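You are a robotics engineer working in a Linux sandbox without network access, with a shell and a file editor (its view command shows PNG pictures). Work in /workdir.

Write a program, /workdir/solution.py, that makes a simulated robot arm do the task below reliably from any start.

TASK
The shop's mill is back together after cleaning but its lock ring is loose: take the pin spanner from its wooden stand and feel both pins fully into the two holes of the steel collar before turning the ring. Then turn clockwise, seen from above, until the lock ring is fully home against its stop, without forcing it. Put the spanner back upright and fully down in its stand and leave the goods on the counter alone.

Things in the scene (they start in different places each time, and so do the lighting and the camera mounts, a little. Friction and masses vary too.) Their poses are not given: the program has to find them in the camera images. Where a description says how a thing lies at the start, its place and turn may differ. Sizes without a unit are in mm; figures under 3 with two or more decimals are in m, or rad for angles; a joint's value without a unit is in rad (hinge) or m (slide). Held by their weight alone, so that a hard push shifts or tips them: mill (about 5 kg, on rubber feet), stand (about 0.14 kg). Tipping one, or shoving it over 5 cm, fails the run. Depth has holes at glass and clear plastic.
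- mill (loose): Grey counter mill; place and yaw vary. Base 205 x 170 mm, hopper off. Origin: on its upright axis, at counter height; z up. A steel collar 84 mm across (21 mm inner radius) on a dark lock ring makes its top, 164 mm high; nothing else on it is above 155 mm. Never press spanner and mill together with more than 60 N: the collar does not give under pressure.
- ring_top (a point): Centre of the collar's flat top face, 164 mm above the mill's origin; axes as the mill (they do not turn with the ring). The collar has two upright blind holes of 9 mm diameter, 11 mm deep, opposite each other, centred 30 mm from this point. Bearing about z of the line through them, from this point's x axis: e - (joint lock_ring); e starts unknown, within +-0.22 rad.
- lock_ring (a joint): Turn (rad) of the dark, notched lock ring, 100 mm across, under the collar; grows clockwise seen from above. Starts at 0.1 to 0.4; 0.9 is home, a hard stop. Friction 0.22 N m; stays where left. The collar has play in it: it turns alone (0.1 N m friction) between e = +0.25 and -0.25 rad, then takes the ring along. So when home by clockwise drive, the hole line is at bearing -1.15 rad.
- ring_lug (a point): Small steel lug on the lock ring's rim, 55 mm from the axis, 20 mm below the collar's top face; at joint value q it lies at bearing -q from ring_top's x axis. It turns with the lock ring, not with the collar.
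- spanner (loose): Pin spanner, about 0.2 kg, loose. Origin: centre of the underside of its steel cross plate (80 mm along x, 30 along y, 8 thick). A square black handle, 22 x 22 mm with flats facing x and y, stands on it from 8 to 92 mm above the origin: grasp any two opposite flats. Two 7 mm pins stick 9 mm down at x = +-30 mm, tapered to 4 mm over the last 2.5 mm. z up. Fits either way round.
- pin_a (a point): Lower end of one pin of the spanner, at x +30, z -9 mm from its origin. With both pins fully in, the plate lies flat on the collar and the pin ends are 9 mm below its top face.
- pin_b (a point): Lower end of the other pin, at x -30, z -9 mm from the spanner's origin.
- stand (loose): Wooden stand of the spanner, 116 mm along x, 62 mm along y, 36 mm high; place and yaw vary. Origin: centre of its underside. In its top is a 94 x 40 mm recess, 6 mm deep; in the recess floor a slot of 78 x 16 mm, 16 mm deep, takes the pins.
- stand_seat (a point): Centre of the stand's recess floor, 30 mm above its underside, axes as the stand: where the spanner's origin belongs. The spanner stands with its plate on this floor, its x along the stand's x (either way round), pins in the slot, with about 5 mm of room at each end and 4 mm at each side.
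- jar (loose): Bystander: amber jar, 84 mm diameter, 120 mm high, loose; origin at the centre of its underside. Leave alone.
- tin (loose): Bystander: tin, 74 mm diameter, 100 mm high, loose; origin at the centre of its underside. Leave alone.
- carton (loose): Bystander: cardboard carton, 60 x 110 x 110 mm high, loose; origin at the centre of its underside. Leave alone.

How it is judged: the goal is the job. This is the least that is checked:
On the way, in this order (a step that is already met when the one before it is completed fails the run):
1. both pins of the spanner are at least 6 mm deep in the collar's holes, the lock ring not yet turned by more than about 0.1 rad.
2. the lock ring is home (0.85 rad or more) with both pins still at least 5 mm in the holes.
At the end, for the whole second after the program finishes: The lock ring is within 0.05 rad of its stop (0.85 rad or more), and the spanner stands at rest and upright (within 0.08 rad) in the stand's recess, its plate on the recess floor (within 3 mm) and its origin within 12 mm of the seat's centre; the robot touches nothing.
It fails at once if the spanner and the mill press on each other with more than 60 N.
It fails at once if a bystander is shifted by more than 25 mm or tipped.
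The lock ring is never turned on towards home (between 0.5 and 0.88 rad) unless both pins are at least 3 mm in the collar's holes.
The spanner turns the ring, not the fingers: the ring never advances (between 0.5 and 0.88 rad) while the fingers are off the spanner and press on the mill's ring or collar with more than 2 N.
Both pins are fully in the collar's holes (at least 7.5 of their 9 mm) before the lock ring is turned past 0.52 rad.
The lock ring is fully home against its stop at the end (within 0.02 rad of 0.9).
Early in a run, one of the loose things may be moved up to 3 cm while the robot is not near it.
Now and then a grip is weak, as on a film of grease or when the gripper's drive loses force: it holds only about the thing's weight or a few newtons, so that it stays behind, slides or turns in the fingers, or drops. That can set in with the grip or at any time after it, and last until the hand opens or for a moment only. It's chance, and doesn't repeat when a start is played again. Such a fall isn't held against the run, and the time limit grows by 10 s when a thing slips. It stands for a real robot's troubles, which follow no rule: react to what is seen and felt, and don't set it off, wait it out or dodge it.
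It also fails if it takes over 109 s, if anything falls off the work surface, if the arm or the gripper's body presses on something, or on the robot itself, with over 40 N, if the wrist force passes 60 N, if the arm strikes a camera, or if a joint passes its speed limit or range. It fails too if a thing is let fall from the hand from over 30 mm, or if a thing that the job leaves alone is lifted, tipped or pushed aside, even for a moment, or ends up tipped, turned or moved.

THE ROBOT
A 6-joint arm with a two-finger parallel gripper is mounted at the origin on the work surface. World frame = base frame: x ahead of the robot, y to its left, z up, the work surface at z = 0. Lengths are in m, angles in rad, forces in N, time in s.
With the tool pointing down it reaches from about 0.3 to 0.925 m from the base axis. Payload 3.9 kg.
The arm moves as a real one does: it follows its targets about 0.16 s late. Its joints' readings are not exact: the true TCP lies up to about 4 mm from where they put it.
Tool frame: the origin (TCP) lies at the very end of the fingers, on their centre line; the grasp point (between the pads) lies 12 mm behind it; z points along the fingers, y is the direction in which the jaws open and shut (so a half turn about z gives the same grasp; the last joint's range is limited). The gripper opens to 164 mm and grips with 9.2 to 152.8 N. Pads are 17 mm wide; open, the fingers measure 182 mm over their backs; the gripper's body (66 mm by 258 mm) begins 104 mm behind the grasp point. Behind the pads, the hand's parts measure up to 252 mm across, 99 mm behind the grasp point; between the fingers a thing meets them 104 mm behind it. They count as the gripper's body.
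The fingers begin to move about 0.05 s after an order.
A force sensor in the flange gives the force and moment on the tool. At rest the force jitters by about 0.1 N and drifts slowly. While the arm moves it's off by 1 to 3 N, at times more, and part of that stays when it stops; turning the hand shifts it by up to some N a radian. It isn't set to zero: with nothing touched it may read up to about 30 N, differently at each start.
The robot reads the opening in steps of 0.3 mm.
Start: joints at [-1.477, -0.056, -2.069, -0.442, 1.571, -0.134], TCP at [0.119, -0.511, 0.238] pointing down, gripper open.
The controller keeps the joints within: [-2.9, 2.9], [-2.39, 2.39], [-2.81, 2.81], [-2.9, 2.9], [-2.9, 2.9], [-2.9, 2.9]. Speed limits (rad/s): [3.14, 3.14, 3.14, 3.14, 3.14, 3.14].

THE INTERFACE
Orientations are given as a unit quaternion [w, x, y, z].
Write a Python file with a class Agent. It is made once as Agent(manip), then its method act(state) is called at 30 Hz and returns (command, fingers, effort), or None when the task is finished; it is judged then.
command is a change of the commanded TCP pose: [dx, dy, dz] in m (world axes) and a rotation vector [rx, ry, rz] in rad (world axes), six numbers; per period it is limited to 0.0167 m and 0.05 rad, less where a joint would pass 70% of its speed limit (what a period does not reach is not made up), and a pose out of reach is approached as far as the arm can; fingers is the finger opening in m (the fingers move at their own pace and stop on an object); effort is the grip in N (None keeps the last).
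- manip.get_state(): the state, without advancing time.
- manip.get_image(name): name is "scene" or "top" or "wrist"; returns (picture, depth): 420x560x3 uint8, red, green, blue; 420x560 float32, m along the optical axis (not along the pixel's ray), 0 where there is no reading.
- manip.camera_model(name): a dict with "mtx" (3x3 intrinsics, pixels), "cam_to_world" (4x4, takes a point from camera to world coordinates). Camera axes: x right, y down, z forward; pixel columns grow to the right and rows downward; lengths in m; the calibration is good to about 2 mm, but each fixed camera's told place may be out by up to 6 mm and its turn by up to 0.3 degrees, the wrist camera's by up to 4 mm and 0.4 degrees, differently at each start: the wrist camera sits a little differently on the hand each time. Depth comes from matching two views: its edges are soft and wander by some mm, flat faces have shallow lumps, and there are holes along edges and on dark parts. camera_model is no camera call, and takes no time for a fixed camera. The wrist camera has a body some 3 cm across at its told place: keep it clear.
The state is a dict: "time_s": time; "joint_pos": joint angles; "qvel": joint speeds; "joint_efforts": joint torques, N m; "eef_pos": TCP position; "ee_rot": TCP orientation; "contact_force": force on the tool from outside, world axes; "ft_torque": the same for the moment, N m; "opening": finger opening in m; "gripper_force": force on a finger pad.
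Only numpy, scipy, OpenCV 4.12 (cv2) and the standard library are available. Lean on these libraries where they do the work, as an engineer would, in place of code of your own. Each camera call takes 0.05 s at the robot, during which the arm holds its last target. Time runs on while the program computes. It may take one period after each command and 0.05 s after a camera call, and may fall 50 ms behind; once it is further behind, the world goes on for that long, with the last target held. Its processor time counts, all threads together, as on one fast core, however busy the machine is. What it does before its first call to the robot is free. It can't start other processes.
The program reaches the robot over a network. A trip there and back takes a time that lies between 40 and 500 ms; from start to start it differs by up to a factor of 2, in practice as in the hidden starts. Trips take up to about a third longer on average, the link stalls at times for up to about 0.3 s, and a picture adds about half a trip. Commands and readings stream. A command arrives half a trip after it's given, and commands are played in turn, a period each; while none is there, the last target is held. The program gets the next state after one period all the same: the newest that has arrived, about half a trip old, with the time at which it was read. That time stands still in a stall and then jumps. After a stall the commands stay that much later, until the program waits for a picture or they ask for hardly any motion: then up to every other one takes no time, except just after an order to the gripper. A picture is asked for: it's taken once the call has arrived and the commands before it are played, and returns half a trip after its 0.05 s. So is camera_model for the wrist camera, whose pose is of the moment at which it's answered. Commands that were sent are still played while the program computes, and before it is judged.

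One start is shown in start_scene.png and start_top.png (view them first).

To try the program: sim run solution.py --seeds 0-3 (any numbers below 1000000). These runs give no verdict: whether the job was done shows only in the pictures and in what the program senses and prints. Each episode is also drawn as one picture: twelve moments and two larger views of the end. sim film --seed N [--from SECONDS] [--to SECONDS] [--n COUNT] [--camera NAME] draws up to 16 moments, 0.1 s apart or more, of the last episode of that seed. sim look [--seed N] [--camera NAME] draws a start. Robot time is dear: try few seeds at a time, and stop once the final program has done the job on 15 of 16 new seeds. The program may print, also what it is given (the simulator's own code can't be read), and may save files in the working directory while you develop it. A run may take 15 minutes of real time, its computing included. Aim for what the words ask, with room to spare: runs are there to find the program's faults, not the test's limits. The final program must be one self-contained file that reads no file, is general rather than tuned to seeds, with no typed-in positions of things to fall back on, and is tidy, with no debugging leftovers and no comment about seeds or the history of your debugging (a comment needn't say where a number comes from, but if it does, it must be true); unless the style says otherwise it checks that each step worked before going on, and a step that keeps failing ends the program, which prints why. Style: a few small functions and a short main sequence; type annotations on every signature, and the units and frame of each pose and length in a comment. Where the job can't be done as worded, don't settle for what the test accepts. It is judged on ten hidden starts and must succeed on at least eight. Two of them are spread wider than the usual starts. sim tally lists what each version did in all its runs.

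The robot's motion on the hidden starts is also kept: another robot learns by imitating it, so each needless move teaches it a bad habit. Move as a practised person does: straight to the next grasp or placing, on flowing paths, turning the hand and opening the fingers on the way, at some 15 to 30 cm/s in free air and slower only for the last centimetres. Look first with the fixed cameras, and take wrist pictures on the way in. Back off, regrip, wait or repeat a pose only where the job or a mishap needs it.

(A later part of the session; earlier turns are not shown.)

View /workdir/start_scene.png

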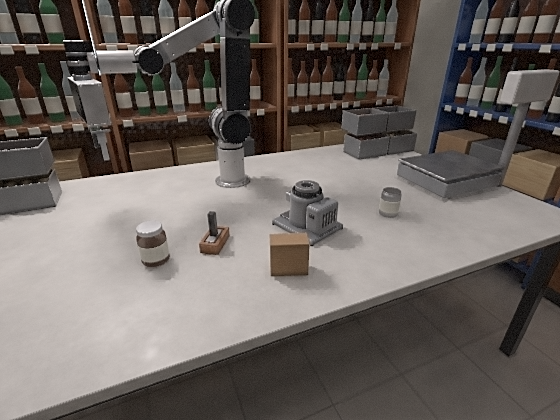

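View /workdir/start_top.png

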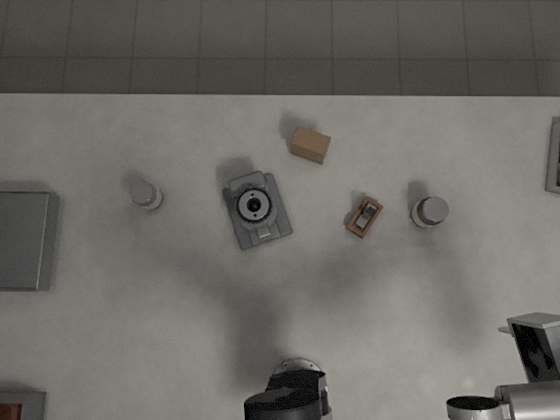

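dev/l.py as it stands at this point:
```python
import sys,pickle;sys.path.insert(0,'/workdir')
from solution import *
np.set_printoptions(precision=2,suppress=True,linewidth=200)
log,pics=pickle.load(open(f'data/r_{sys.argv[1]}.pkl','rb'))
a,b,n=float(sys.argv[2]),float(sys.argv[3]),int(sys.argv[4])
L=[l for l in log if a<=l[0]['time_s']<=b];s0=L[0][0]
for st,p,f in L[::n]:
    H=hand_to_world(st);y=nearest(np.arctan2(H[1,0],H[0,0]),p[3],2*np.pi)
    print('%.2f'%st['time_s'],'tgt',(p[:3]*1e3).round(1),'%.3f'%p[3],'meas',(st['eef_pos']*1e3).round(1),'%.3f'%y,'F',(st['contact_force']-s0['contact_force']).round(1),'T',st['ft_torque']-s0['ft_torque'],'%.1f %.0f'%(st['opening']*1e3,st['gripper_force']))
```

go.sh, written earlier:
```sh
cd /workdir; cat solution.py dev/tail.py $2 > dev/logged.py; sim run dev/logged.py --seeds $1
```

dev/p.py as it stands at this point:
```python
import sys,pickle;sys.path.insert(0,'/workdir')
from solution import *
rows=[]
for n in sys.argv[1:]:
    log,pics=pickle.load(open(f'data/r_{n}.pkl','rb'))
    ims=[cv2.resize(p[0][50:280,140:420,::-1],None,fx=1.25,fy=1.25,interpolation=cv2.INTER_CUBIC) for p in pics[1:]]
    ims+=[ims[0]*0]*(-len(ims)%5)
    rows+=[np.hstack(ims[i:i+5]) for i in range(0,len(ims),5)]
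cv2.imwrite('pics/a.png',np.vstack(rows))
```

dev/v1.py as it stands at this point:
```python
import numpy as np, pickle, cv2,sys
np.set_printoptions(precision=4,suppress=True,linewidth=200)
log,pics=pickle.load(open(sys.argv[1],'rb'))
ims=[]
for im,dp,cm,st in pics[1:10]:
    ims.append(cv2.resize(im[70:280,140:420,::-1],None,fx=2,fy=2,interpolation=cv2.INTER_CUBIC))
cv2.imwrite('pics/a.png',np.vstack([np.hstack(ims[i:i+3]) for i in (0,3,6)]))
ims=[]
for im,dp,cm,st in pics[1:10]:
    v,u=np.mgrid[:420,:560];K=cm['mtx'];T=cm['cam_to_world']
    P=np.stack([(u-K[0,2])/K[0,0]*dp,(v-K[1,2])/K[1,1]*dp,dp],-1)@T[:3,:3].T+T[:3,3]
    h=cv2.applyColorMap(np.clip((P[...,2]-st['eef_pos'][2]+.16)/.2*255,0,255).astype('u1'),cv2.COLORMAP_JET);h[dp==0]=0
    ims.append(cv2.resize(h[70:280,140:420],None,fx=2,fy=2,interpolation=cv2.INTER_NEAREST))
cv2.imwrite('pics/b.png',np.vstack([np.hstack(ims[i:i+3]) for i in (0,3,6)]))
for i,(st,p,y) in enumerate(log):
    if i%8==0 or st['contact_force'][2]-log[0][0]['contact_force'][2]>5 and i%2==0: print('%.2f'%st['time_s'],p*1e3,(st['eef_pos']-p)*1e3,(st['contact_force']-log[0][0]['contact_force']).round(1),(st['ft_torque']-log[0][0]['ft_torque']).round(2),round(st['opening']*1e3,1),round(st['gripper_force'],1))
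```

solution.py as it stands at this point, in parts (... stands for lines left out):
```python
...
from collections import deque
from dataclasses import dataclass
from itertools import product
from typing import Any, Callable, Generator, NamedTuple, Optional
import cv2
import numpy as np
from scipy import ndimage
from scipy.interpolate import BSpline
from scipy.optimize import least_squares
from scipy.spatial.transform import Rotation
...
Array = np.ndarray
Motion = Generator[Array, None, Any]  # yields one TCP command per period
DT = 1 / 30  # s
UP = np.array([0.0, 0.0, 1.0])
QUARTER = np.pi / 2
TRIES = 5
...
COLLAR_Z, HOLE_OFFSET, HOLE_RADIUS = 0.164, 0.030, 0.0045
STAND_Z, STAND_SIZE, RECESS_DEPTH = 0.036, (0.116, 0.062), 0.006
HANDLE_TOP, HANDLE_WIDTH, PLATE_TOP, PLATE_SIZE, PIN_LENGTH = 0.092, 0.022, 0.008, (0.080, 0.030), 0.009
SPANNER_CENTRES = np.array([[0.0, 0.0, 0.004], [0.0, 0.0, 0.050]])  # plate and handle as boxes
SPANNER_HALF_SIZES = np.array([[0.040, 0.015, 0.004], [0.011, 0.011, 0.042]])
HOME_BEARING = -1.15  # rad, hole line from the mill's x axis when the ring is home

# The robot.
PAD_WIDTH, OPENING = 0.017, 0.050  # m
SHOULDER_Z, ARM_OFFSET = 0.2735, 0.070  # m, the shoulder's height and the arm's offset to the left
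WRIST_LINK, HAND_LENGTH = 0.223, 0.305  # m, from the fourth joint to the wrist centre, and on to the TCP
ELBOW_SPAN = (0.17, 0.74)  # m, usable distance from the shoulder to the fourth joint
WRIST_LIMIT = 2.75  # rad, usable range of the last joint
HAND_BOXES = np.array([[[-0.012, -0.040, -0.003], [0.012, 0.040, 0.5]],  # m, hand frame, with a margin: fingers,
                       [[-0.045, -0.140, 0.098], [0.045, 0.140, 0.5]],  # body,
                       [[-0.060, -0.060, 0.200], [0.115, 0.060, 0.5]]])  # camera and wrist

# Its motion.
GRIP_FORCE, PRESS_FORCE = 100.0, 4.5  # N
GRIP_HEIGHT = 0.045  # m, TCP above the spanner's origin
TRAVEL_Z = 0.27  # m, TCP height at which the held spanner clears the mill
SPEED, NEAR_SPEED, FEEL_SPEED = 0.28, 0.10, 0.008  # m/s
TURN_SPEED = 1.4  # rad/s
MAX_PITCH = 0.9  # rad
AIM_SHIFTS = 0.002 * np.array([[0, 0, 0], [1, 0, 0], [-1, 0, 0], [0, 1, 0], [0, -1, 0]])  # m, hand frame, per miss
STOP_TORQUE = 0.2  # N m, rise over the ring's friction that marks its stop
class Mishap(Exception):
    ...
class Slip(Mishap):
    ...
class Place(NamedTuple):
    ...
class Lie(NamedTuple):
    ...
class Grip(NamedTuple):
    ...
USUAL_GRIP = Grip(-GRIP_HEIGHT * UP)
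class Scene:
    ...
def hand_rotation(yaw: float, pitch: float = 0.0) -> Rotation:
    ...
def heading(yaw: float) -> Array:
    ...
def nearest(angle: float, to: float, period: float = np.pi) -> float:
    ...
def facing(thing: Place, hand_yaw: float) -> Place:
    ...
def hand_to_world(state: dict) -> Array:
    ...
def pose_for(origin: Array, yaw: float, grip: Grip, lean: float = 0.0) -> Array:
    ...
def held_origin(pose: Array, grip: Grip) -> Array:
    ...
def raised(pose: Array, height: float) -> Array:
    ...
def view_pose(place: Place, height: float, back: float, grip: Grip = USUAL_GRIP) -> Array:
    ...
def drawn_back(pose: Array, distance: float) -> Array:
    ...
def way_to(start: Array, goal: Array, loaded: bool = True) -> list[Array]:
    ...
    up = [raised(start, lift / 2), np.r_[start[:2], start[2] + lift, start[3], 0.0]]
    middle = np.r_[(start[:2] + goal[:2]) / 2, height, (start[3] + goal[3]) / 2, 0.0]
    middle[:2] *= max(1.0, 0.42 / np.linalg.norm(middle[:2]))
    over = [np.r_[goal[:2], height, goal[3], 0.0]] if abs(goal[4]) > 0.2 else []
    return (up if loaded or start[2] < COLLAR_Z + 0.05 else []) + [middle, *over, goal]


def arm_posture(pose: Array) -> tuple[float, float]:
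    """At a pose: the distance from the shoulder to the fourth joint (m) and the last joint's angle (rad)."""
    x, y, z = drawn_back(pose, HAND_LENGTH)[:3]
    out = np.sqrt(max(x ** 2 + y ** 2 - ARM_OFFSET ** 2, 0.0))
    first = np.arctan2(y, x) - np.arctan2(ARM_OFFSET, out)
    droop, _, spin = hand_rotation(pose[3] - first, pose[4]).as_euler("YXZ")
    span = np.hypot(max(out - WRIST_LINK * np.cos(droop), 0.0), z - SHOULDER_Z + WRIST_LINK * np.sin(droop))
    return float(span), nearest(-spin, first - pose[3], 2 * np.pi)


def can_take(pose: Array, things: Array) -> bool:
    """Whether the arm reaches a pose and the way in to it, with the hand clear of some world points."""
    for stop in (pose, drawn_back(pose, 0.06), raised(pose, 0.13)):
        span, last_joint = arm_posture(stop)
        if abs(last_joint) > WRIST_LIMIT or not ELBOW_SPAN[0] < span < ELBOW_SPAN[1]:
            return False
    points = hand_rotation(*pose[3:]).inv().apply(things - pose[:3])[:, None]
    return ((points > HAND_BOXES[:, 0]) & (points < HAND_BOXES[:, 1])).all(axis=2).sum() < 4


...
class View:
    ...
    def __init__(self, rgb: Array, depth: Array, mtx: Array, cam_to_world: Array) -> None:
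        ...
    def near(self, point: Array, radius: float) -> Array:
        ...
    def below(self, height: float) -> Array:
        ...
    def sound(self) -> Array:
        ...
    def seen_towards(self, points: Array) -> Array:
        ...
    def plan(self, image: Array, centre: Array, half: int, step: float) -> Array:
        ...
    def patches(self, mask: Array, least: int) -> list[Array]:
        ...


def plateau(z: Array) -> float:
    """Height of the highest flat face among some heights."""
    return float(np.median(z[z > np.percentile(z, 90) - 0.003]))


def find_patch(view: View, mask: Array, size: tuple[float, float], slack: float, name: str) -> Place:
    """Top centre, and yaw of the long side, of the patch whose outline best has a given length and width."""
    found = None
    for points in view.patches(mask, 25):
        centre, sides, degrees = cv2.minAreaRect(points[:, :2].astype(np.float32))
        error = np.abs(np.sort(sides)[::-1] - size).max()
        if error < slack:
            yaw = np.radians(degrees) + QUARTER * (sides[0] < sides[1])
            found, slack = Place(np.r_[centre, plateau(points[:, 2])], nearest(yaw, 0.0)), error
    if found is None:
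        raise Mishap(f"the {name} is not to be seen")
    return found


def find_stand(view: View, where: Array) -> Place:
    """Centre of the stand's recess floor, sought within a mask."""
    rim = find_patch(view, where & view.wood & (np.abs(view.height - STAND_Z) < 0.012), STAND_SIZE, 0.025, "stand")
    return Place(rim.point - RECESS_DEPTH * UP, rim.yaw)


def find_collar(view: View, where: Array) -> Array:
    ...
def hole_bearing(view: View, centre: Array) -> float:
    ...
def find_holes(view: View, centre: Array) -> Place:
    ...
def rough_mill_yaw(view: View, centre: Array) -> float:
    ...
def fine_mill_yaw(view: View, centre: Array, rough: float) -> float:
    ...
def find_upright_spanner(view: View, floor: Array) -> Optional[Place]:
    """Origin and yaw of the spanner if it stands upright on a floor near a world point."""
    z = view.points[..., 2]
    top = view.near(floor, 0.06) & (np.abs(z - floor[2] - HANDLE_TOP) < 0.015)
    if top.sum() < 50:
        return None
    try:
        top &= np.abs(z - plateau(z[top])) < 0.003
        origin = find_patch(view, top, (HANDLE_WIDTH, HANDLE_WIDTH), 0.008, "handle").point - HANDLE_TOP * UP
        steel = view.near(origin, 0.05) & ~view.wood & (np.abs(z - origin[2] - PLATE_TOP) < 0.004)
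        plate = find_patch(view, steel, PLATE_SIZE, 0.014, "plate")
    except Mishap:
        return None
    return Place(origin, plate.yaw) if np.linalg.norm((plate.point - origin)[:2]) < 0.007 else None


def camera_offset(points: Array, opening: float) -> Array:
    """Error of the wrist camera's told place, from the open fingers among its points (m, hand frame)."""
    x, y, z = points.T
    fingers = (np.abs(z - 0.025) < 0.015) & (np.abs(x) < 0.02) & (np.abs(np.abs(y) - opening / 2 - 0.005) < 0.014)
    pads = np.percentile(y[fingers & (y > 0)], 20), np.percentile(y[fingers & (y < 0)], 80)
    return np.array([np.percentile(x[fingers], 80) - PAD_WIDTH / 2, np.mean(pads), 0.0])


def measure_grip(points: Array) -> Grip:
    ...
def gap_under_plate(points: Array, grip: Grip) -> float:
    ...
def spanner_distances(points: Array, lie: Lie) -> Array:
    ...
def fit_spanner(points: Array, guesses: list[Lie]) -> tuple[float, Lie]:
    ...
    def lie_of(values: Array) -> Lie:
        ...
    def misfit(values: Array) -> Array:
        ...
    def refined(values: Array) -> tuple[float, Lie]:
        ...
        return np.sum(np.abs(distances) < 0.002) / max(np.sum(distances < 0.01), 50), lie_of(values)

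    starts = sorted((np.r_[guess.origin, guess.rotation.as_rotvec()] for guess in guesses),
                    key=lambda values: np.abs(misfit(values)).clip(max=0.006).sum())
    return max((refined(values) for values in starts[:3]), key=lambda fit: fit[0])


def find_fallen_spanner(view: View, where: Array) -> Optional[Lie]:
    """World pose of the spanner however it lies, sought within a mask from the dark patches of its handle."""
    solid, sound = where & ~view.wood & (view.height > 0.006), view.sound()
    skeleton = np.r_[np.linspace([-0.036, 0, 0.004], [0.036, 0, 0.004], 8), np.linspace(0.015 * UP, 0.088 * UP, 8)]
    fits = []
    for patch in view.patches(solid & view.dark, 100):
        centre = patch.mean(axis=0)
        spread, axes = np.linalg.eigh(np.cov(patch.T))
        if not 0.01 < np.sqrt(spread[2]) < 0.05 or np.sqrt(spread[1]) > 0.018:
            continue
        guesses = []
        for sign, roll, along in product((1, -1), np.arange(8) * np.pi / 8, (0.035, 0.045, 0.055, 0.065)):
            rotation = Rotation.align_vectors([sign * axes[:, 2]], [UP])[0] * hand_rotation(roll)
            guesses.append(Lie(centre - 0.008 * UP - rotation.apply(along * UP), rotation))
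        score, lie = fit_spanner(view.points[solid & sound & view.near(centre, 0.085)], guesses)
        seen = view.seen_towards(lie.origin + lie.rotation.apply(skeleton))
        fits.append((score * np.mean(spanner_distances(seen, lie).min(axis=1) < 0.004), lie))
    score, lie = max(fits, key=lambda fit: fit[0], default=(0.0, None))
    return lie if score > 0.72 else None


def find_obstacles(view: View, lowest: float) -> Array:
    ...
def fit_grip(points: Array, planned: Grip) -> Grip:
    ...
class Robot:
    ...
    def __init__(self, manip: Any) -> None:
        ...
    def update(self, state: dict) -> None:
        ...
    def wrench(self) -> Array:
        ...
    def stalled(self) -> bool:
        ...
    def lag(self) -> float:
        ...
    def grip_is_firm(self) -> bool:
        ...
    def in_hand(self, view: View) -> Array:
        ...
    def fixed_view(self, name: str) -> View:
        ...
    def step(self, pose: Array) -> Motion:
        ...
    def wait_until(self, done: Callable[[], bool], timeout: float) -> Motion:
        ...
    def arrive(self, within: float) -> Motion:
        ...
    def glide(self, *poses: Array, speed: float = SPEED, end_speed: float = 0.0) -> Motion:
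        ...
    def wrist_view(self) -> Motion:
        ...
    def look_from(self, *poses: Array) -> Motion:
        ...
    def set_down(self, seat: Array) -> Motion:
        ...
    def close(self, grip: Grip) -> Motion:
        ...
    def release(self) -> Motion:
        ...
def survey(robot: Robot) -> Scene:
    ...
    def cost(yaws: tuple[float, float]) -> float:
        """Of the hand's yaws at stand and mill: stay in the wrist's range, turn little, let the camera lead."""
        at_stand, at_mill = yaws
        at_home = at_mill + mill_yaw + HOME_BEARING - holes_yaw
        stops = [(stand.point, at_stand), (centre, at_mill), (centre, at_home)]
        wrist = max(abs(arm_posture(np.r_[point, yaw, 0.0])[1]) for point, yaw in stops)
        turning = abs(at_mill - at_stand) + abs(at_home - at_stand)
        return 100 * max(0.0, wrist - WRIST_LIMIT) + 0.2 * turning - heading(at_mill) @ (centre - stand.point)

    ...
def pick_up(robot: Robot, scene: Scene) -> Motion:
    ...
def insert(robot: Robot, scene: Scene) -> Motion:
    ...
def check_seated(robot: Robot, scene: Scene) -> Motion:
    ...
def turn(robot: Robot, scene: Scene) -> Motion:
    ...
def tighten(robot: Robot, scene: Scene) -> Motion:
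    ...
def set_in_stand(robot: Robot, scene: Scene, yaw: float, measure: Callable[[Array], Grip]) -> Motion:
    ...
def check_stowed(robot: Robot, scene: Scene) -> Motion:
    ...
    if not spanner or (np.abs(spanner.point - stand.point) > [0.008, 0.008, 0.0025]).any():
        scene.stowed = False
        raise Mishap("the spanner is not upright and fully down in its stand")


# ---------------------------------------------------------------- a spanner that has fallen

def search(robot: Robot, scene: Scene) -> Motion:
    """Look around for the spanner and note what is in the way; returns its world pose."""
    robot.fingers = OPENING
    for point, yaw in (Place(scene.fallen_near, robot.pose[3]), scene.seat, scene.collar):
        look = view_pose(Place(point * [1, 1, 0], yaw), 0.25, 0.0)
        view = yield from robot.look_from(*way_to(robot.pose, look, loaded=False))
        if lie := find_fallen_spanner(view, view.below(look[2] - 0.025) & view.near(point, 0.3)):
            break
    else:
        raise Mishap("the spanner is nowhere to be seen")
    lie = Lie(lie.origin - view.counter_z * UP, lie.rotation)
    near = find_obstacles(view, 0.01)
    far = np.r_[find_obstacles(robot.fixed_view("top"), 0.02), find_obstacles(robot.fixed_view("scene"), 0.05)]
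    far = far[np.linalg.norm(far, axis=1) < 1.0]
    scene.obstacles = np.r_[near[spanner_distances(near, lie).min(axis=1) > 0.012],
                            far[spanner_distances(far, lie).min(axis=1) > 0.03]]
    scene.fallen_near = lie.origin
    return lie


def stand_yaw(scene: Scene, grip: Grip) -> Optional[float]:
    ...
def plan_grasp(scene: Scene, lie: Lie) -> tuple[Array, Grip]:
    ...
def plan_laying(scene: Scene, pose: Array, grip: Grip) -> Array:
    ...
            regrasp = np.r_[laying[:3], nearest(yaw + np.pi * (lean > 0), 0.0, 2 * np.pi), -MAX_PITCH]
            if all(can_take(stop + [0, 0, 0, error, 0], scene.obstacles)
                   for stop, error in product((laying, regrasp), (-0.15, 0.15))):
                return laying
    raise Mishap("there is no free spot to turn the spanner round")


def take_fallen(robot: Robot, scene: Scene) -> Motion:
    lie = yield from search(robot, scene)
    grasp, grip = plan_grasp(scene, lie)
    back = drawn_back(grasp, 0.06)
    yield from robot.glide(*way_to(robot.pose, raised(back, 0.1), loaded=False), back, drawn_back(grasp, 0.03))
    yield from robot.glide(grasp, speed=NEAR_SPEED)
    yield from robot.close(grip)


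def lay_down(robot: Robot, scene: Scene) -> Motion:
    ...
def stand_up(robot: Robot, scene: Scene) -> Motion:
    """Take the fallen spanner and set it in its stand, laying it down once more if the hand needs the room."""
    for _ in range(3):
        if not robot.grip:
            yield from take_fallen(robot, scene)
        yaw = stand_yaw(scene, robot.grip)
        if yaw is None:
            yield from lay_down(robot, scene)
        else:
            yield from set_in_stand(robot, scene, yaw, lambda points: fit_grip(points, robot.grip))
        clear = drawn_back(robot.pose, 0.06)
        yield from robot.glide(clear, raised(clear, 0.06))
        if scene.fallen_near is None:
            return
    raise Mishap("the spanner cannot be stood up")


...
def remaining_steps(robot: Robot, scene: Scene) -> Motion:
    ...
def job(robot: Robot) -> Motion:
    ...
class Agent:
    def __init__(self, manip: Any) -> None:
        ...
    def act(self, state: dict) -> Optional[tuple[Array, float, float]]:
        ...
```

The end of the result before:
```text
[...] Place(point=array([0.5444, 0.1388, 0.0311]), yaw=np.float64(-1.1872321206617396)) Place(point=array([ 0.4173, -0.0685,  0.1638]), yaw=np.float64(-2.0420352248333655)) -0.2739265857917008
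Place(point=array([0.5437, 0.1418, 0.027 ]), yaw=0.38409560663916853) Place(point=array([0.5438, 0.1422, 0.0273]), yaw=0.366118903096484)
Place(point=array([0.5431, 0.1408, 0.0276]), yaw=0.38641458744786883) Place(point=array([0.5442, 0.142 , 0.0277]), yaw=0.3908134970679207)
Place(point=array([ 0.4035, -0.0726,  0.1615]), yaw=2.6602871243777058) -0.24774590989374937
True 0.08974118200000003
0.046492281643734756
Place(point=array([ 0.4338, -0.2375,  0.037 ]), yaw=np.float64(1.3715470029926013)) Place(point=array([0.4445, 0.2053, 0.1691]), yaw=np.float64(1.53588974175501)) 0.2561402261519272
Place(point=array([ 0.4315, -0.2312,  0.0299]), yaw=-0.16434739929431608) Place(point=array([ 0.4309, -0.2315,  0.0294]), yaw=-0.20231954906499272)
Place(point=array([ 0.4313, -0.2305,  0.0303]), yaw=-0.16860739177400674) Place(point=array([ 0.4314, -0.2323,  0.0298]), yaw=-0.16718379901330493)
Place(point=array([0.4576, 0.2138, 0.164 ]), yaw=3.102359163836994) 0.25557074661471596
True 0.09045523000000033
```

```bash
cd /workdir; python3 - <<'E'
s=open('solution.py').read()
def rep(a,b,n=1):
    global s
    assert s.count(a)==n,(a,s.count(a))
    s=s.replace(a,b)
rep("def find_fallen_spanner(view: View, where: Array)","def find_fallen_spanner(view: View, where: Array, mill: Array)")
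rep('''        fits.append((score * np.mean(spanner_distances(seen, lie).min(axis=1) < 0.004), lie))
    score, lie = max(fits, key=lambda fit: fit[0], default=(0.0, None))
    return lie if score > 0.72 else None
''','''        score *= np.mean(spanner_distances(seen, lie).min(axis=1) < 0.004)
        if score > (0.72 if np.linalg.norm((centre - mill)[:2]) < 0.16 else 0.6):  # the mill has look-alike edges
            fits.append((score, lie))
    return max(fits, key=lambda fit: fit[0], default=(0.0, None))[1]
''')
rep("view.near(point, 0.3)):","view.near(point, 0.3), scene.collar.point):")
open('solution.py','w').write(s)
E
cat > dev/drop2.py <<'E'

# harness: one injected fault, chosen by where the mill stands
_A2 = Agent
_tg = tighten
def tighten(robot, scene):
    _cur[0].phase = 'turn'; yield from _tg(robot, scene); _cur[0].phase = 'back'; _cur[0].n = 0
class Agent(_A2):
    def act(s, st):
        if not hasattr(s, 'n'):
            s.n = 0; s.after = 0; s.phase = 'go'; k = 0
            while True:
                try: _os.mkdir(f'/workdir/data/lock{k}'); break
                except FileExistsError: k += 1
            s.mode = MODES[k % len(MODES)]
        r = super().act(st)
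        ph, at = s.mode[:2]
        if s.after == 0 and s.phase == ph and s.robot.grip: s.n += 1
        if r and (s.after or (s.phase == ph and s.n >= at)):
            s.after += 1
            if s.after == 1: print('FAULT', s.mode, s.robot.pose)
            if s.mode[2] == 'weak' and s.after < 40: return r[0], r[1], 9.2
            if s.mode[2] == 'open' and s.after < (8 if at > 3 else 18): return r[0], .024, 100.
        return r
MODES = [('go', 36, 'open'), ('back', 1, 'open'), ('back', 40, 'open'), ('turn', 25, 'weak'), ('back', 28, 'open'), ('go', 27, 'open')]
E
rmdir data/lock* 2>/dev/null; bash dev/go.sh 15-20 dev/drop2.py
```

```text
seed 15: ran (38.63 s, 1.53 s of it while the program computed)
  peaks (forces smoothed over 0.04 s; joint_speed as a share of its limit): {'wrist_N': 13.09, 'joint_speed': 0.53}
  printed:
      gap_under_plate 0.20 mm, grip [ -1.0789   0.     -44.2441] 0.00
      turn felt True target beyond home 0.072 mill yaw -0.41 [0.4653 0.1527 0.1636]
    FAULT ('back', 1, 'open') [ 0.4662  0.1525  0.2087 -0.0102  0.    ]
    At 16.7 s: the spanner slipped out of the fingers
      upright None
    At 18.3 s: the spanner does not stand where it was
    At 24.9 s: the spanner is nowhere to be seen
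    At 30.9 s: the spanner is nowhere to be seen
    At 36.9 s: the spanner is nowhere to be seen
    Stopped: 5 tries failed
    LOG r_a38a
seed 16: ran (57.82 s, 1.12 s of it while the program computed)
  peaks (forces smoothed over 0.04 s; joint_speed as a share of its limit): {'wrist_N': 12.25, 'joint_speed': 0.46}
  printed:
    FAULT ('go', 36, 'open') [ 0.5178  0.1335  0.2805 -1.471   0.    ]
    At 8.2 s: the spanner slipped out of the fingers
      plan_grasp (array([ 0.5078,  0.0264,  0.0116,  1.6159, -0.    ]), -1.62, 1.5707963267948966)
      plan_laying [ 0.5075  0.0949  0.015  -1.5257  0.0442]
      plan_grasp (array([ 0.5064,  0.0959,  0.0117, -1.5459, -0.9   ]), -0.73, 1.5707963267948966)
      upright [ 1.374  -0.7084  0.2792]
      gap_under_plate 0.02 mm, grip [ -1.3758   0.     -43.6869] 0.00
      turn felt True target beyond home 0.063 mill yaw -0.14 [ 0.4061 -0.1208  0.1641]
      upright [ 0.7796  0.7488 -0.3478]
    Done: the ring is home and the spanner is back in its stand
    WEAK 4 [(8.2, 0), (8.2, 0), (27.9, 31)] (39.8, 20)
    LOG r_4266
seed 17: ran (25.8 s, 0.55 s of it while the program computed)
  peaks (forces smoothed over 0.04 s; joint_speed as a share of its limit): {'wrist_N': 11.29, 'joint_speed': 0.49}
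  printed:
      gap_under_plate 0.21 mm, grip [ -1.8181   0.     -44.4309] 0.00
    Taking a fresh hold on the spanner
      gap_under_plate 0.13 mm, grip [ -0.05     0.     -44.7183] 0.00
    FAULT ('turn', 25, 'weak') [0.5546 0.1844 0.2083 0.4749 0.    ]
      turn felt False target beyond home -0.124 mill yaw -0.12 [0.5549 0.1848 0.1632]
    Taking a fresh hold on the spanner
      gap_under_plate 0.17 mm, grip [  0.0287   0.     -44.8666] 0.00
      turn felt True target beyond home 0.062 mill yaw -0.12 [0.5549 0.1848 0.1632]
      upright [ 0.5311 -0.3817  0.0933]
    Done: the ring is home and the spanner is back in its stand
    WEAK 183 [(5.5, 70), (5.5, 66), (5.6, 65)] (14.8, 9)
    LOG r_887a
seed 18: stopped at 37.92 s: the arm or the gripper's body pressed on something with over 40 N (37.92 s, 0.86 s of it while the program computed)
  peaks (forces smoothed over 0.04 s; joint_speed as a share of its limit): {'wrist_N': 67.64, 'joint_speed': 0.7}
  printed:
      gap_under_plate -0.14 mm, grip [ -0.6338   0.     -44.6888] 0.00
      turn felt True target beyond home 0.071 mill yaw -0.38 [ 0.4875 -0.1191  0.1638]
    FAULT ('back', 40, 'open') [ 0.5521  0.1161  0.2388 -1.9563  0.    ]
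    At 18.0 s: the spanner slipped out of the fingers
      plan_grasp (array([ 0.6069,  0.0808,  0.0123,  2.6956, -0.    ]), -1.62, 1.5707963267948966)
      plan_laying [ 0.5139  0.0973  0.015  -0.446   0.0461]
      plan_grasp (array([ 0.5006,  0.1045,  0.0126, -0.4751, -0.9   ]), -0.71, 1.5707963267948966)
seed 19: ran (48.05 s, 0.92 s of it while the program computed)
  peaks (forces smoothed over 0.04 s; joint_speed as a share of its limit): {'wrist_N': 15.0, 'joint_speed': 0.6}
  printed:
      gap_under_plate 0.00 mm, grip [ -2.5842   0.     -44.6108] 0.00
      turn felt True target beyond home 0.077 mill yaw -0.40 [ 0.5775 -0.071   0.1604]
    FAULT ('back', 28, 'open') [0.5439 0.0621 0.2663 0.6737 0.    ]
    At 17.7 s: the spanner slipped out of the fingers
      plan_grasp (array([ 0.5867,  0.1288,  0.0115, -2.2326,  0.15  ]), -1.76, 1.5707963267948966)
      plan_laying [ 0.5466  0.1538  0.015  -0.6618  0.1863]
      plan_grasp (array([ 0.549 ,  0.1531,  0.012 , -0.6595, -0.9   ]), -0.71, 1.5707963267948966)
      upright [ 1.5607 -1.137   0.3689]
    Done: the ring is home and the spanner is back in its stand
    WEAK 4 [(17.3, 39), (17.6, 0), (17.6, 0)] (24.7, 56)
    LOG r_e26c
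seed 20: ran (44.13 s, 1.05 s of it while the program computed)
  peaks (forces smoothed over 0.04 s; joint_speed as a share of its limit): {'wrist_N': 18.73, 'joint_speed': 0.6}
  printed:
    FAULT ('go', 27, 'open') [ 0.4443  0.117   0.264  -1.0167  0.    ]
    At 7.5 s: the spanner slipped out of the fingers
      plan_grasp (array([ 0.4027,  0.2363,  0.0139, -1.469 , -0.75  ]), -0.85, 1.5707963267948966)
      upright [ 1.192  -0.069  -0.4892]
      gap_under_plate 0.24 mm, grip [ -0.0672   0.     -43.246 ] 0.00
      turn felt True target beyond home 0.067 mill yaw 0.02 [ 0.5271 -0.188   0.1632]
      upright [ 2.0592 -0.3868 -0.3537]
    Done: the ring is home and the spanner is back in its stand
    WEAK 3 [(7.2, 4), (7.4, 0), (7.5, 0)] (7.5, 0)
    LOG r_2e0a
seed 15 drawn, picture: /workdir/pics/film_41_15.png
seed 16 drawn, picture: /workdir/pics/film_41_16.png
seed 17 drawn, picture: /workdir/pics/film_41_17.png
seed 18 drawn, picture: /workdir/pics/film_41_18.png
seed 19 drawn, picture: /workdir/pics/film_41_19.png
seed 20 drawn, picture: /workdir/pics/film_41_20.png
6 run
```

```bash
cd /workdir; python3 dev/p.py a38a; python3 dev/l.py a38a 15.3 18.3 3 | cut -c1-170; sim film --seed 18 --from 32 --to 37.9 --n 12
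```

View /workdir/pics/a.png

View /workdir/pics/film_41_18.png

```text
15.31 tgt [466.2 152.5 208. ] -0.055 meas [466.8 152.5 208.3] -0.035 F [0. 0. 0.] T [0. 0. 0.] 21.6 100
15.40 tgt [466.2 152.4 208. ] -0.060 meas [466.8 152.5 208.3] -0.039 F [0.2 0.3 0.3] T [0.03 0.02 0.09] 21.6 100
15.51 tgt [466.2 152.4 208. ] -0.065 meas [466.8 152.5 208.3] -0.044 F [-0.1  0.6  0.1] T [0.06 0.04 0.27] 21.6 100
15.61 tgt [466.2 152.5 208. ] -0.045 meas [466.8 152.5 208.3] -0.049 F [-0.2  0.4  0.2] T [0.07 0.05 0.43] 21.6 100
15.71 tgt [466.2 152.5 208. ] -0.018 meas [466.8 152.5 208.3] -0.053 F [ 0.6  0.2 -0. ] T [0.05 0.04 0.61] 21.6 100
15.81 tgt [466.2 152.5 208.7] -0.010 meas [466.8 152.5 208.3] -0.057 F [ 0.  -0.  -0.1] T [0.03 0.05 0.75] 21.6 100
15.91 tgt [466.2 152.5 214.7] -0.010 meas [466.8 152.5 208.3] -0.052 F [0.1 0.2 0. ] T [0.08 0.03 0.42] 21.6 100
16.00 tgt [466.2 152.5 226.7] -0.010 meas [466.8 152.5 208.3] -0.035 F [-0.6  0.6  0.9] T [ 0.49 -0.09 -0.13] 21.6 100
16.10 tgt [466.2 152.5 244.7] -0.010 meas [466.3 152.8 207.9] -0.019 F [  3.2   4.9 -10.7] T [ 1.2  -1.12 -0.2 ] 23.2 0
16.21 tgt [466.1 151.  268.3] -0.005 meas [465.2 152.8 210. ] -0.012 F [  3.2   4.8 -14. ] T [ 1.19 -1.04 -0.22] 23.9 0
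16.31 tgt [463.9 125.  276.8] 0.083 meas [465.6 152.9 218.7] -0.011 F [  2.8   5.1 -14.3] T [ 1.17 -1.08 -0.22] 23.9 0
16.41 tgt [461.5  97.2 278.2] 0.178 meas [465.9 152.8 232.9] -0.010 F [  3.1   5.1 -14.3] T [ 1.17 -1.07 -0.22] 23.9 0
16.51 tgt [459.1  69.3 277.6] 0.273 meas [466.1 151.7 252.4] -0.005 F [  3.3   8.9 -12. ] T [ 1.58 -1.1  -0.24] 23.9 0
16.61 tgt [456.7  41.4 276. ] 0.367 meas [465.7 138.5 268.6] 0.043 F [  2.9   7.  -10.7] T [ 1.4  -1.09 -0.2 ] 23.9 0
16.71 tgt [455.1  23.5 274.5] 0.428 meas [464.1 115.2 275.9] 0.121 F [ 3.7  5.1 -9.9] T [ 1.26 -1.07 -0.2 ] 14.7 0
16.81 tgt [455.1  28.7 277.6] 0.408 meas [462.3  88.5 278.3] 0.211 F [  3.6   3.8 -11.7] T [ 1.23 -1.06 -0.18] 2.6 0
16.91 tgt [455.1  39.2 283.4] 0.369 meas [459.9  60.9 277.7] 0.304 F [  2.1   4.2 -13.1] T [ 1.21 -1.02 -0.17] 0.3 0
17.01 tgt [455.2  55.3 291.4] 0.307 meas [457.6  37.2 276.3] 0.382 F [  2.5  -0.3 -11. ] T [ 0.72 -0.98 -0.15] 5.6 0
17.10 tgt [455.2  76.5 299.9] 0.227 meas [456.2  30.3 276.6] 0.402 F [  2.5   1.5 -12.1] T [ 0.92 -1.04 -0.13] 17.7 0
17.19 tgt [455.2  96.2 306.1] 0.152 meas [455.   33.  278.7] 0.390 F [  1.6   1.7 -13.4] T [ 1.03 -1.02 -0.16] 31.4 0
17.31 tgt [455.2 113.4 309.9] 0.087 meas [455.1  45.8 286. ] 0.341 F [  0.8   1.4 -13.2] T [ 1.07 -1.04 -0.16] 46.8 0
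17.41 tgt [455.3 127.7 312.1] 0.032 meas [455.3  63.2 294.2] 0.275 F [  1.3   2.4 -12. ] T [ 1.18 -1.04 -0.18] 49.7 0
17.51 tgt [455.3 139.  313.2] -0.011 meas [455.6  82.7 301.9] 0.202 F [  2.3   2.7 -13.1] T [ 1.22 -1.05 -0.19] 50.0 0
17.61 tgt [455.3 147.2 313.6] -0.042 meas [455.5 101.1 307.2] 0.133 F [  2.9   3.9 -11.1] T [ 1.25 -1.06 -0.19] 50.0 0
17.71 tgt [455.3 152.2 313.6] -0.061 meas [455.5 117.2 310.6] 0.072 F [  1.3   4.4 -12.8] T [ 1.28 -1.06 -0.23] 50.0 0
17.81 tgt [455.3 153.4 313.6] -0.065 meas [455.4 130.5 312.5] 0.022 F [  3.5   4.2 -11.6] T [ 1.27 -1.08 -0.21] 50.0 0
17.91 tgt [455.3 153.4 313.6] -0.065 meas [455.3 140.8 313.4] -0.017 F [  2.9   4.  -11.6] T [ 1.27 -1.08 -0.23] 50.0 0
18.01 tgt [455.3 153.4 313.6] -0.065 meas [455.1 147.9 313.7] -0.044 F [  2.6   4.4 -11. ] T [ 1.27 -1.08 -0.24] 50.0 0
picture: /workdir/pics/part_2_18.png
```

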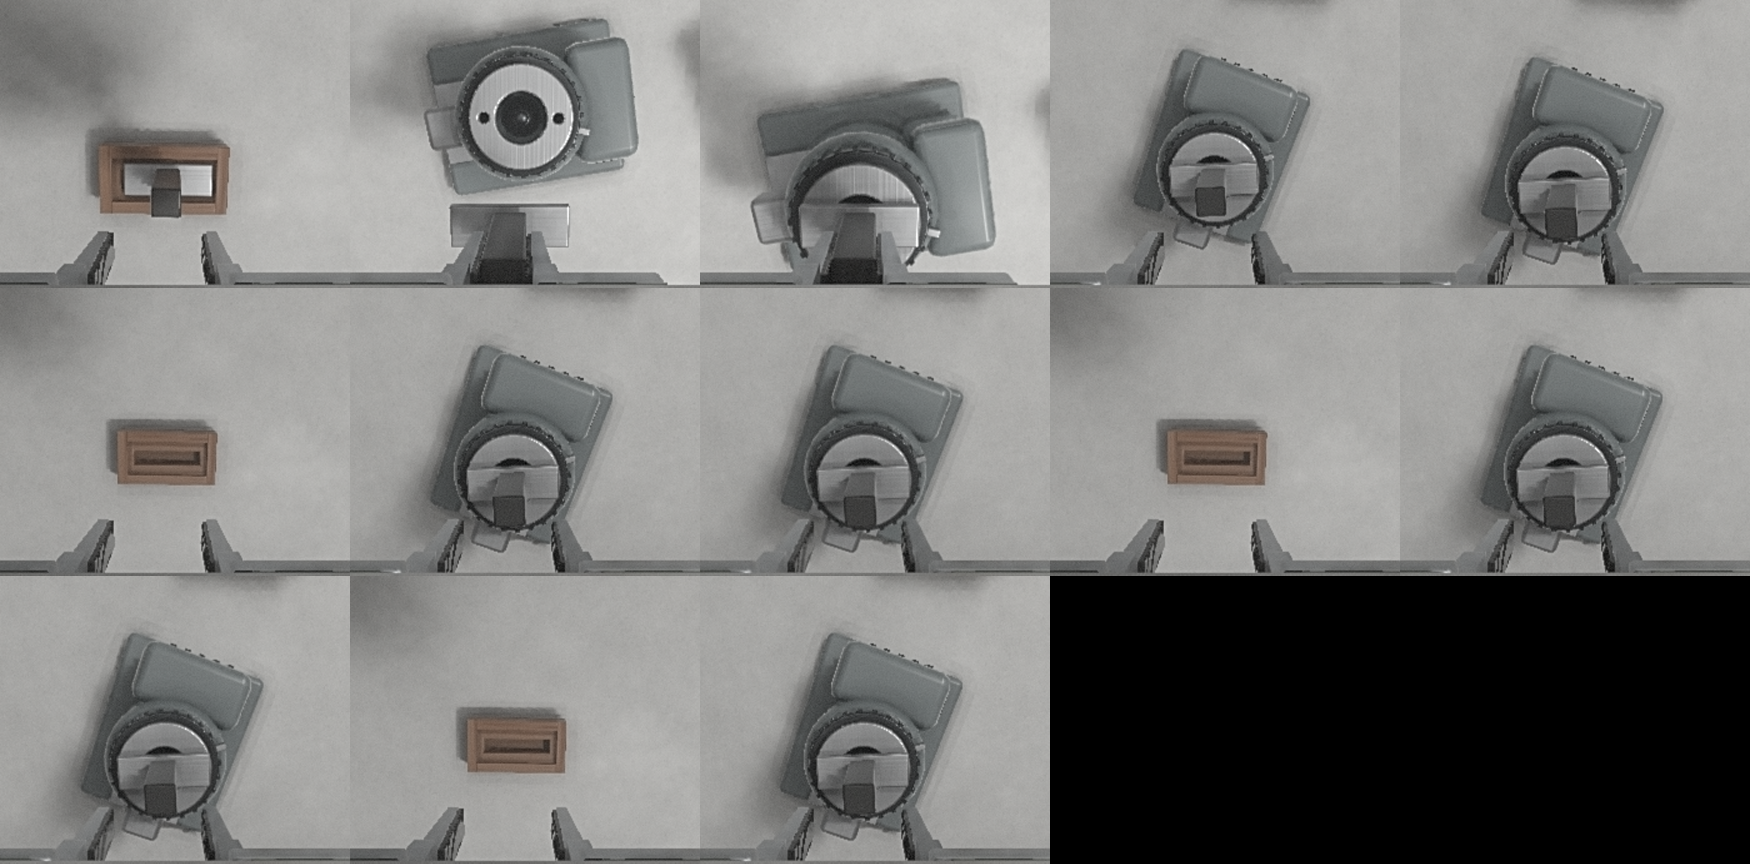

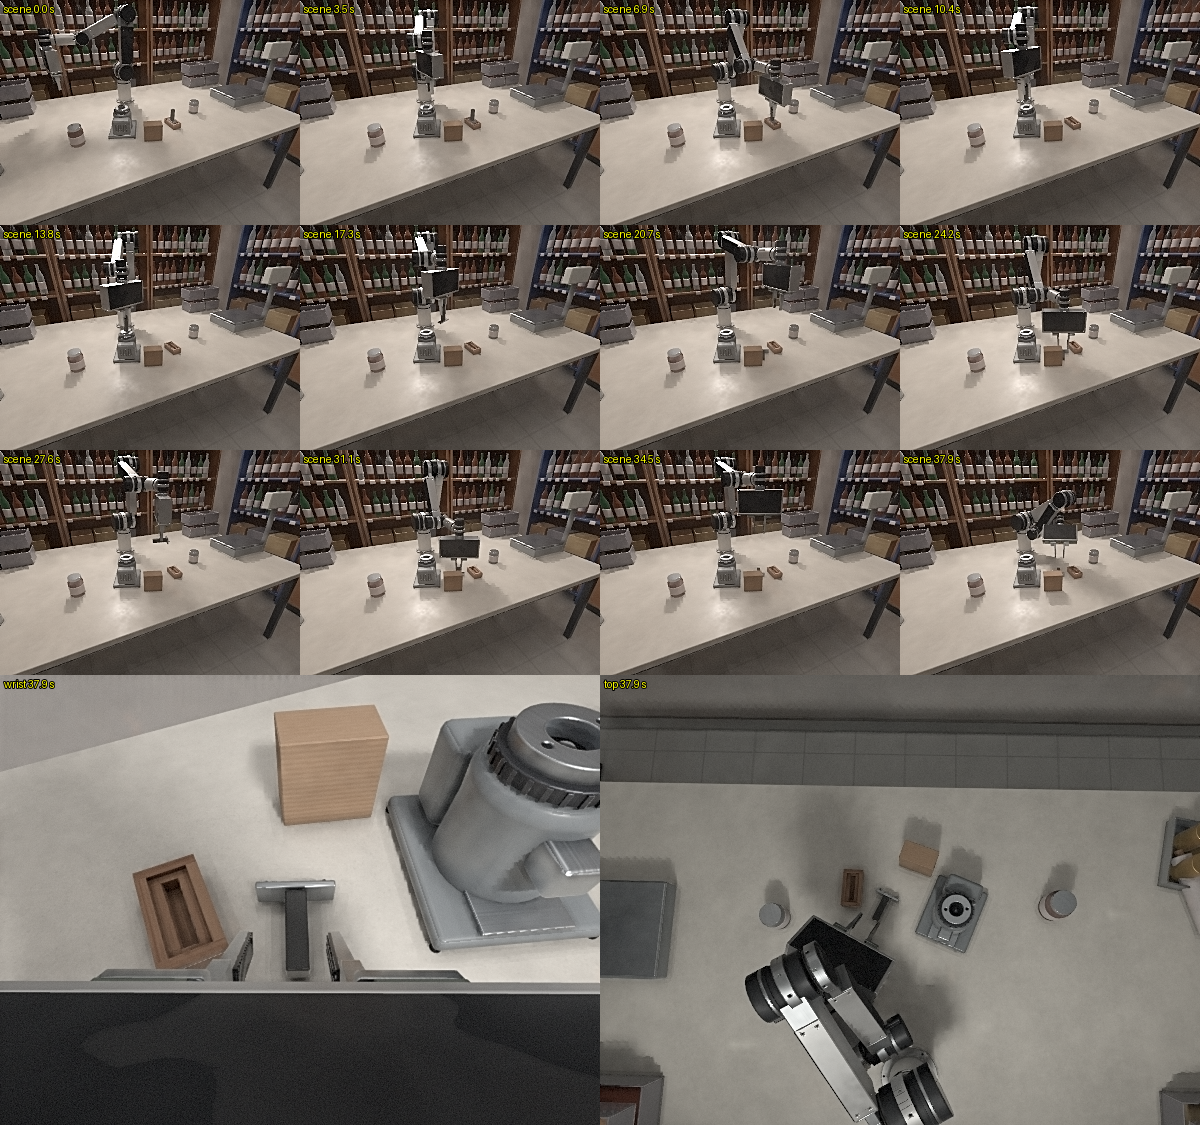

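```bash
cd /workdir; python3 - <<'E'
s=open('solution.py').read()
def rep(a,b,n=1):
    global s
    assert s.count(a)==n,(a,s.count(a))
    s=s.replace(a,b)
def cut(a,b,new):
    global s
    i=s.index(a);j=s.index(b,i) if b else len(s);s=s[:i]+new+s[j:]
cut('WRIST_LINK, HAND_LENGTH','HAND_BOXES','''UPPER_ARM, FOREARM, WRIST_LINK, HAND_LENGTH = 0.423, 0.356, 0.223, 0.305  # m, from the shoulder to the TCP
JOINT_ROOM = np.array([2.7, 2.2, 2.72, 1.95, 2.7, 2.75])  # rad either way; the fourth keeps the hand off the forearm
''')
cut('def arm_posture','    points = hand_rotation(*pose[3:]).inv()','''def joints_at(pose: Array) -> Array:
    """Joint angles (rad) for a pose, elbow up; the last is not wrapped."""
    x, y, z = drawn_back(pose, HAND_LENGTH)[:3]
    out = np.sqrt(max(x ** 2 + y ** 2 - ARM_OFFSET ** 2, 0.0))
    base = np.arctan2(y, x) - np.arctan2(ARM_OFFSET, out)
    droop, swing, spin = hand_rotation(pose[3] - base, pose[4]).as_euler("YXZ")
    out, up = out - WRIST_LINK * np.cos(droop), z - SHOULDER_Z + WRIST_LINK * np.sin(droop)
    cosine = (out ** 2 + up ** 2 - UPPER_ARM ** 2 - FOREARM ** 2) / (2 * UPPER_ARM * FOREARM)
    bend = np.arccos(max(cosine, -1.0)) if cosine < 0.9 else np.pi  # beyond reach counts as beyond the range
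    shoulder = np.arctan2(out, up) - np.arctan2(FOREARM * np.sin(bend), UPPER_ARM + FOREARM * np.cos(bend))
    return np.array([base, shoulder, -bend, QUARTER + droop - shoulder - bend, QUARTER + swing,
                     nearest(-spin, base - pose[3], 2 * np.pi)])


def can_take(pose: Array, things: Array) -> bool:
    """Whether the arm reaches a pose and the way in to it, with the hand clear of some world points."""
    back = drawn_back(pose, 0.06)
    if any((np.abs(joints_at(stop)) > JOINT_ROOM).any() for stop in (pose, back, raised(back, 0.13))):
        return False
''')
rep("abs(arm_posture(np.r_[point, yaw, 0.0])[1])","abs(joints_at(np.r_[point, yaw, 0.0])[5])")
rep("wrist - WRIST_LIMIT","wrist - JOINT_ROOM[5]")
open('solution.py','w').write(s)
E
cat > dev/t6.py <<'E'
import sys,pickle,time;sys.path.insert(0,'/workdir')
from solution import *
import solution
np.set_printoptions(precision=3,suppress=True,linewidth=200)
for n in '4266 e26c 2e0a feb1 01a0 10b8 bf5c 719a'.split():
    log,_=pickle.load(open(f'data/r_{n}.pkl','rb'));Q=np.array([l[0]['joint_pos'] for l in log])
    print(n,Q.min(0),Q.max(0),np.median([abs(joints_at(l[1])-l[0]['joint_pos']).max() for l in log if abs(l[1][4])>.5 and abs(l[0]['qvel']).max()<.01]))
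p=np.array([0.5006,0.1045,0.0126,-0.4751,-0.9]);print(joints_at(p),joints_at(raised(drawn_back(p,.06),.13)))
log,pics=pickle.load(open('data/r_a38a.pkl','rb'));v=View(*pics[4][:4])
f=solution.find_patch
def g(view,mask,size,slack,name):
    print(name,[(len(p),cv2.minAreaRect(p[:,:2].astype('f4')*1000)) for p in view.patches(mask,25)]);cv2.imwrite('pics/b.png',cv2.resize(mask[130:260,220:360].astype('u1')*255,None,fx=4,fy=4,interpolation=0));return f(view,mask,size,slack,name)
solution.find_patch=g
print(find_upright_spanner(v,np.array([0.4653,0.1527,0.1636])))
E
python3 dev/t6.py
```

```text
4266 [-1.477 -0.439 -2.413 -1.276  0.787 -1.703] [ 0.539  0.596 -1.747 -0.06   2.225  2.461] 0.016586195595072795
e26c [-1.477 -0.476 -2.518 -2.363  0.72  -1.256] [ 0.699  1.161 -1.583  0.092  1.697  2.304] 0.011153299566585825
2e0a [-1.477 -0.475 -2.5   -1.084  0.991 -0.134] [ 0.792  0.488 -1.682  0.349  2.118  2.415] 0.01349805566600238
feb1 [-1.477 -0.421 -2.601 -1.292  0.756 -2.033] [ 0.622  0.675 -1.52  -0.143  2.289  2.059] 0.020900215536433064
01a0 [-1.477 -0.461 -2.607 -1.404  1.267 -2.466] [ 0.769  0.796 -0.97   0.566  2.281  2.564] 0.01138627870887099
10b8 [-1.477 -0.485 -2.661 -2.279  1.379 -2.582] [ 0.539  0.831 -1.665  0.001  2.201  2.499] 0.0374321341014511
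bf5c [-1.477 -0.651 -2.656 -1.435  1.533 -2.153] [ 0.134  0.719 -1.552  0.181  2.25   1.631] 0.019138292555461484
719a [-1.477 -0.768 -2.812 -1.818  1.215 -1.635] [ 0.437  0.657 -1.77  -0.217  2.393  2.511] 1.5357056825361057
[ 0.442  1.449 -2.451 -2.984  0.9    0.682] [ 0.555  0.804 -2.799 -2.607  0.834  0.803]
handle [(413, ((466.3945617675781, 152.55218505859375), (17.809478759765625, 20.460474014282227), 85.56270599365234))]
plate [(1236, ((454.138427734375, 152.7233428955078), (52.28289794921875, 78.71873474121094), 0.009962722659111023))]
None
```

```bash
cd /workdir; python3 - <<'E'
s=open('solution.py').read()
def rep(a,b,n=1):
    global s
    assert s.count(a)==n,(a,s.count(a))
    s=s.replace(a,b)
def cut(a,b,new):
    global s
    i=s.index(a);j=s.index(b,i) if b else len(s);s=s[:i]+new+s[j:]
rep("2.72, 1.95,","2.72, 2.2,")
cut('def find_patch','def find_stand','''def outline(points: Array, size: tuple[float, float]) -> tuple[float, Place]:
    """The level rectangle around world points: how far (m) it is from a length and width, its top centre and yaw."""
    centre, sides, degrees = cv2.minAreaRect(points[:, :2].astype(np.float32))
    yaw = nearest(np.radians(degrees) + QUARTER * (sides[0] < sides[1]), 0.0)
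    return np.abs(np.sort(sides)[::-1] - size).max(), Place(np.r_[centre, plateau(points[:, 2])], yaw)


def find_patch(view: View, mask: Array, size: tuple[float, float], slack: float, name: str) -> Place:
    """The patch of a mask whose outline is closest to a length and width, within some slack (m)."""
    outlines = [outline(points, size) for points in view.patches(mask, 25)]
    error, place = min(outlines, key=lambda found: found[0], default=(np.inf, None))
    if error > slack:
        raise Mishap(f"the {name} is not to be seen")
    return place


''')
cut('    if top.sum() < 50:','def camera_offset','''    if top.sum() < 50:
        return None
    top = max(view.patches(top & (np.abs(z - plateau(z[top])) < 0.003), 1), key=len)
    top_error, handle = outline(top, (HANDLE_WIDTH, HANDLE_WIDTH))
    origin = handle.point - HANDLE_TOP * UP
    steel = view.near(origin, 0.05) & ~view.wood & (np.abs(z - origin[2] - PLATE_TOP) < 0.004)
    steel = ndimage.binary_opening(steel, np.ones((3, 3)))
    if top_error > 0.009 or steel.sum() < 200:
        return None
    plate_error, plate = outline(view.points[steel], PLATE_SIZE)
    upright = plate_error < 0.014 and np.linalg.norm((plate.point - origin)[:2]) < 0.007
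    return Place(origin, plate.yaw) if upright else None


''')
rep('''def search(robot: Robot, scene: Scene) -> Motion:
    """Look around for the spanner and note what is in the way; returns its world pose."""
''','''def search(robot: Robot, scene: Scene) -> Motion:
    """Look around for the spanner and note what is in the way; returns its world pose, unless it stands ready."""
''')
rep('''        if lie := find_fallen''','''        for place in (scene.seat, scene.collar):
            if find_upright_spanner(view, place.point):
                scene.spanner, scene.stowed, scene.fallen_near = place, place is scene.seat, None
                return None
        if lie := find_fallen''')
cut('def take_fallen','    grasp, grip = plan_grasp','''def take_fallen(robot: Robot, scene: Scene, lie: Lie) -> Motion:
''')
rep('''            yield from take_fallen(robot, scene)
''','''            lie = yield from search(robot, scene)
            if lie is None:
                return
            yield from take_fallen(robot, scene, lie)
''')
open('solution.py','w').write(s)
E
cat > dev/t6.py <<'E'
import sys,pickle,time,glob;sys.path.insert(0,'/workdir')
from solution import *
import solution
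np.set_printoptions(precision=1,suppress=True,linewidth=200)
f=solution.outline;E=[]
def g(p,s):
    r=f(p,s);E.append(r);return r
solution.outline=g
for fn in sorted(glob.glob('data/r_*')):
    log,pics=pickle.load(open(fn,'rb'));out=[]
    for i,p in enumerate(pics):
        if abs(p[2][0,0]-339)>2 or p[4]['opening']<.045: continue
        v=View(*p[:4]);tcp=p[4]['eef_pos']
        if tcp[2]>.25 and 'a38a' not in fn: continue
        E.clear();t=time.process_time();r=find_upright_spanner(v,np.r_[tcp[:2],.164 if tcp[2]>.25 else .03]);t=time.process_time()-t
        out.append('%s(%s|%.1f)'%('Y' if r else 'n',' '.join('%.1f'%(e[0]*1e3) for e in E),np.linalg.norm((E[0][1].point-E[-1][1].point)[:2])*1e3 if E else 0))
    print(fn[-8:-4],*out,'%.3f'%t)
E
python3 dev/t6.py
```

```text
01a0 Y(2.5 1.3|0.9) Y(3.1 0.4|1.2) Y(4.9 0.9|1.1) 0.012
098c Y(3.1 1.7|0.6) Y(4.0 3.1|1.7) Y(3.9 2.9|1.6) 0.012
10b8 Y(4.0 0.5|0.9) Y(4.7 0.6|1.0) Y(4.7 0.8|1.0) 0.012
27ed Y(5.7 2.1|1.5) Y(4.0 0.1|1.9) 0.012
2d40 Y(3.4 2.2|0.1) Y(4.2 3.1|1.4) Y(4.1 1.3|1.6) 0.012
2e0a Y(4.4 1.7|2.1) Y(3.2 2.1|1.9) Y(4.0 1.1|1.9) 0.013
2f6b Y(4.7 0.9|1.0) Y(3.2 1.4|0.6) 0.011
4266 Y(4.0 1.1|1.9) Y(4.0 1.2|1.6) Y(4.0 0.7|0.9) 0.011
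503c Y(3.3 0.6|0.9) Y(3.2 0.9|0.5) Y(3.0 0.3|1.4) 0.012
5436 Y(3.8 0.8|1.2) Y(3.2 0.5|1.1) Y(3.8 0.7|0.2) 0.021
5956 Y(4.7 0.6|0.3) Y(3.3 1.2|1.5) 0.012
5be0 Y(5.7 0.8|1.5) 0.012
5e50 Y(4.0 0.7|0.4) 0.012
681f Y(3.7 1.5|1.4) Y(1.7 1.5|1.3) 0.012
719a Y(4.3 0.4|0.7) n(|0.0) n(|0.0) 0.004
887a Y(4.3 0.6|0.5) Y(2.3 1.2|1.2) 0.012
9198 Y(4.1 1.1|1.0) Y(4.2 0.4|1.2) Y(3.9 0.6|1.2) 0.012
9c8c Y(3.0 0.6|1.7) Y(4.0 0.9|1.2) 0.012
a38a Y(3.4 1.3|1.3) Y(4.2 2.5|2.3) Y(3.5 3.5|2.5) n(|0.0) Y(3.4 1.8|1.9) Y(3.5 3.5|2.3) n(|0.0) Y(3.5 2.4|1.6) Y(3.4 2.0|1.8) n(|0.0) Y(3.4 2.1|2.6) 0.012
ada0 Y(3.7 0.5|1.8) Y(4.1 1.0|1.4) 0.012
bf5c Y(3.6 0.4|1.3) Y(2.1 1.1|1.5) Y(3.3 0.1|1.6) 0.012
d1a2 Y(2.2 0.3|1.5) Y(3.2 0.7|0.5) 0.022
e26c Y(3.2 1.5|1.3) Y(3.9 0.7|0.9) 0.013
ee2d Y(4.8 0.4|0.5) Y(4.0 1.3|1.2) 0.012
feb1 Y(3.4 1.6|1.2) Y(3.2 1.4|1.0) Y(4.5 1.7|1.7) 0.012
```

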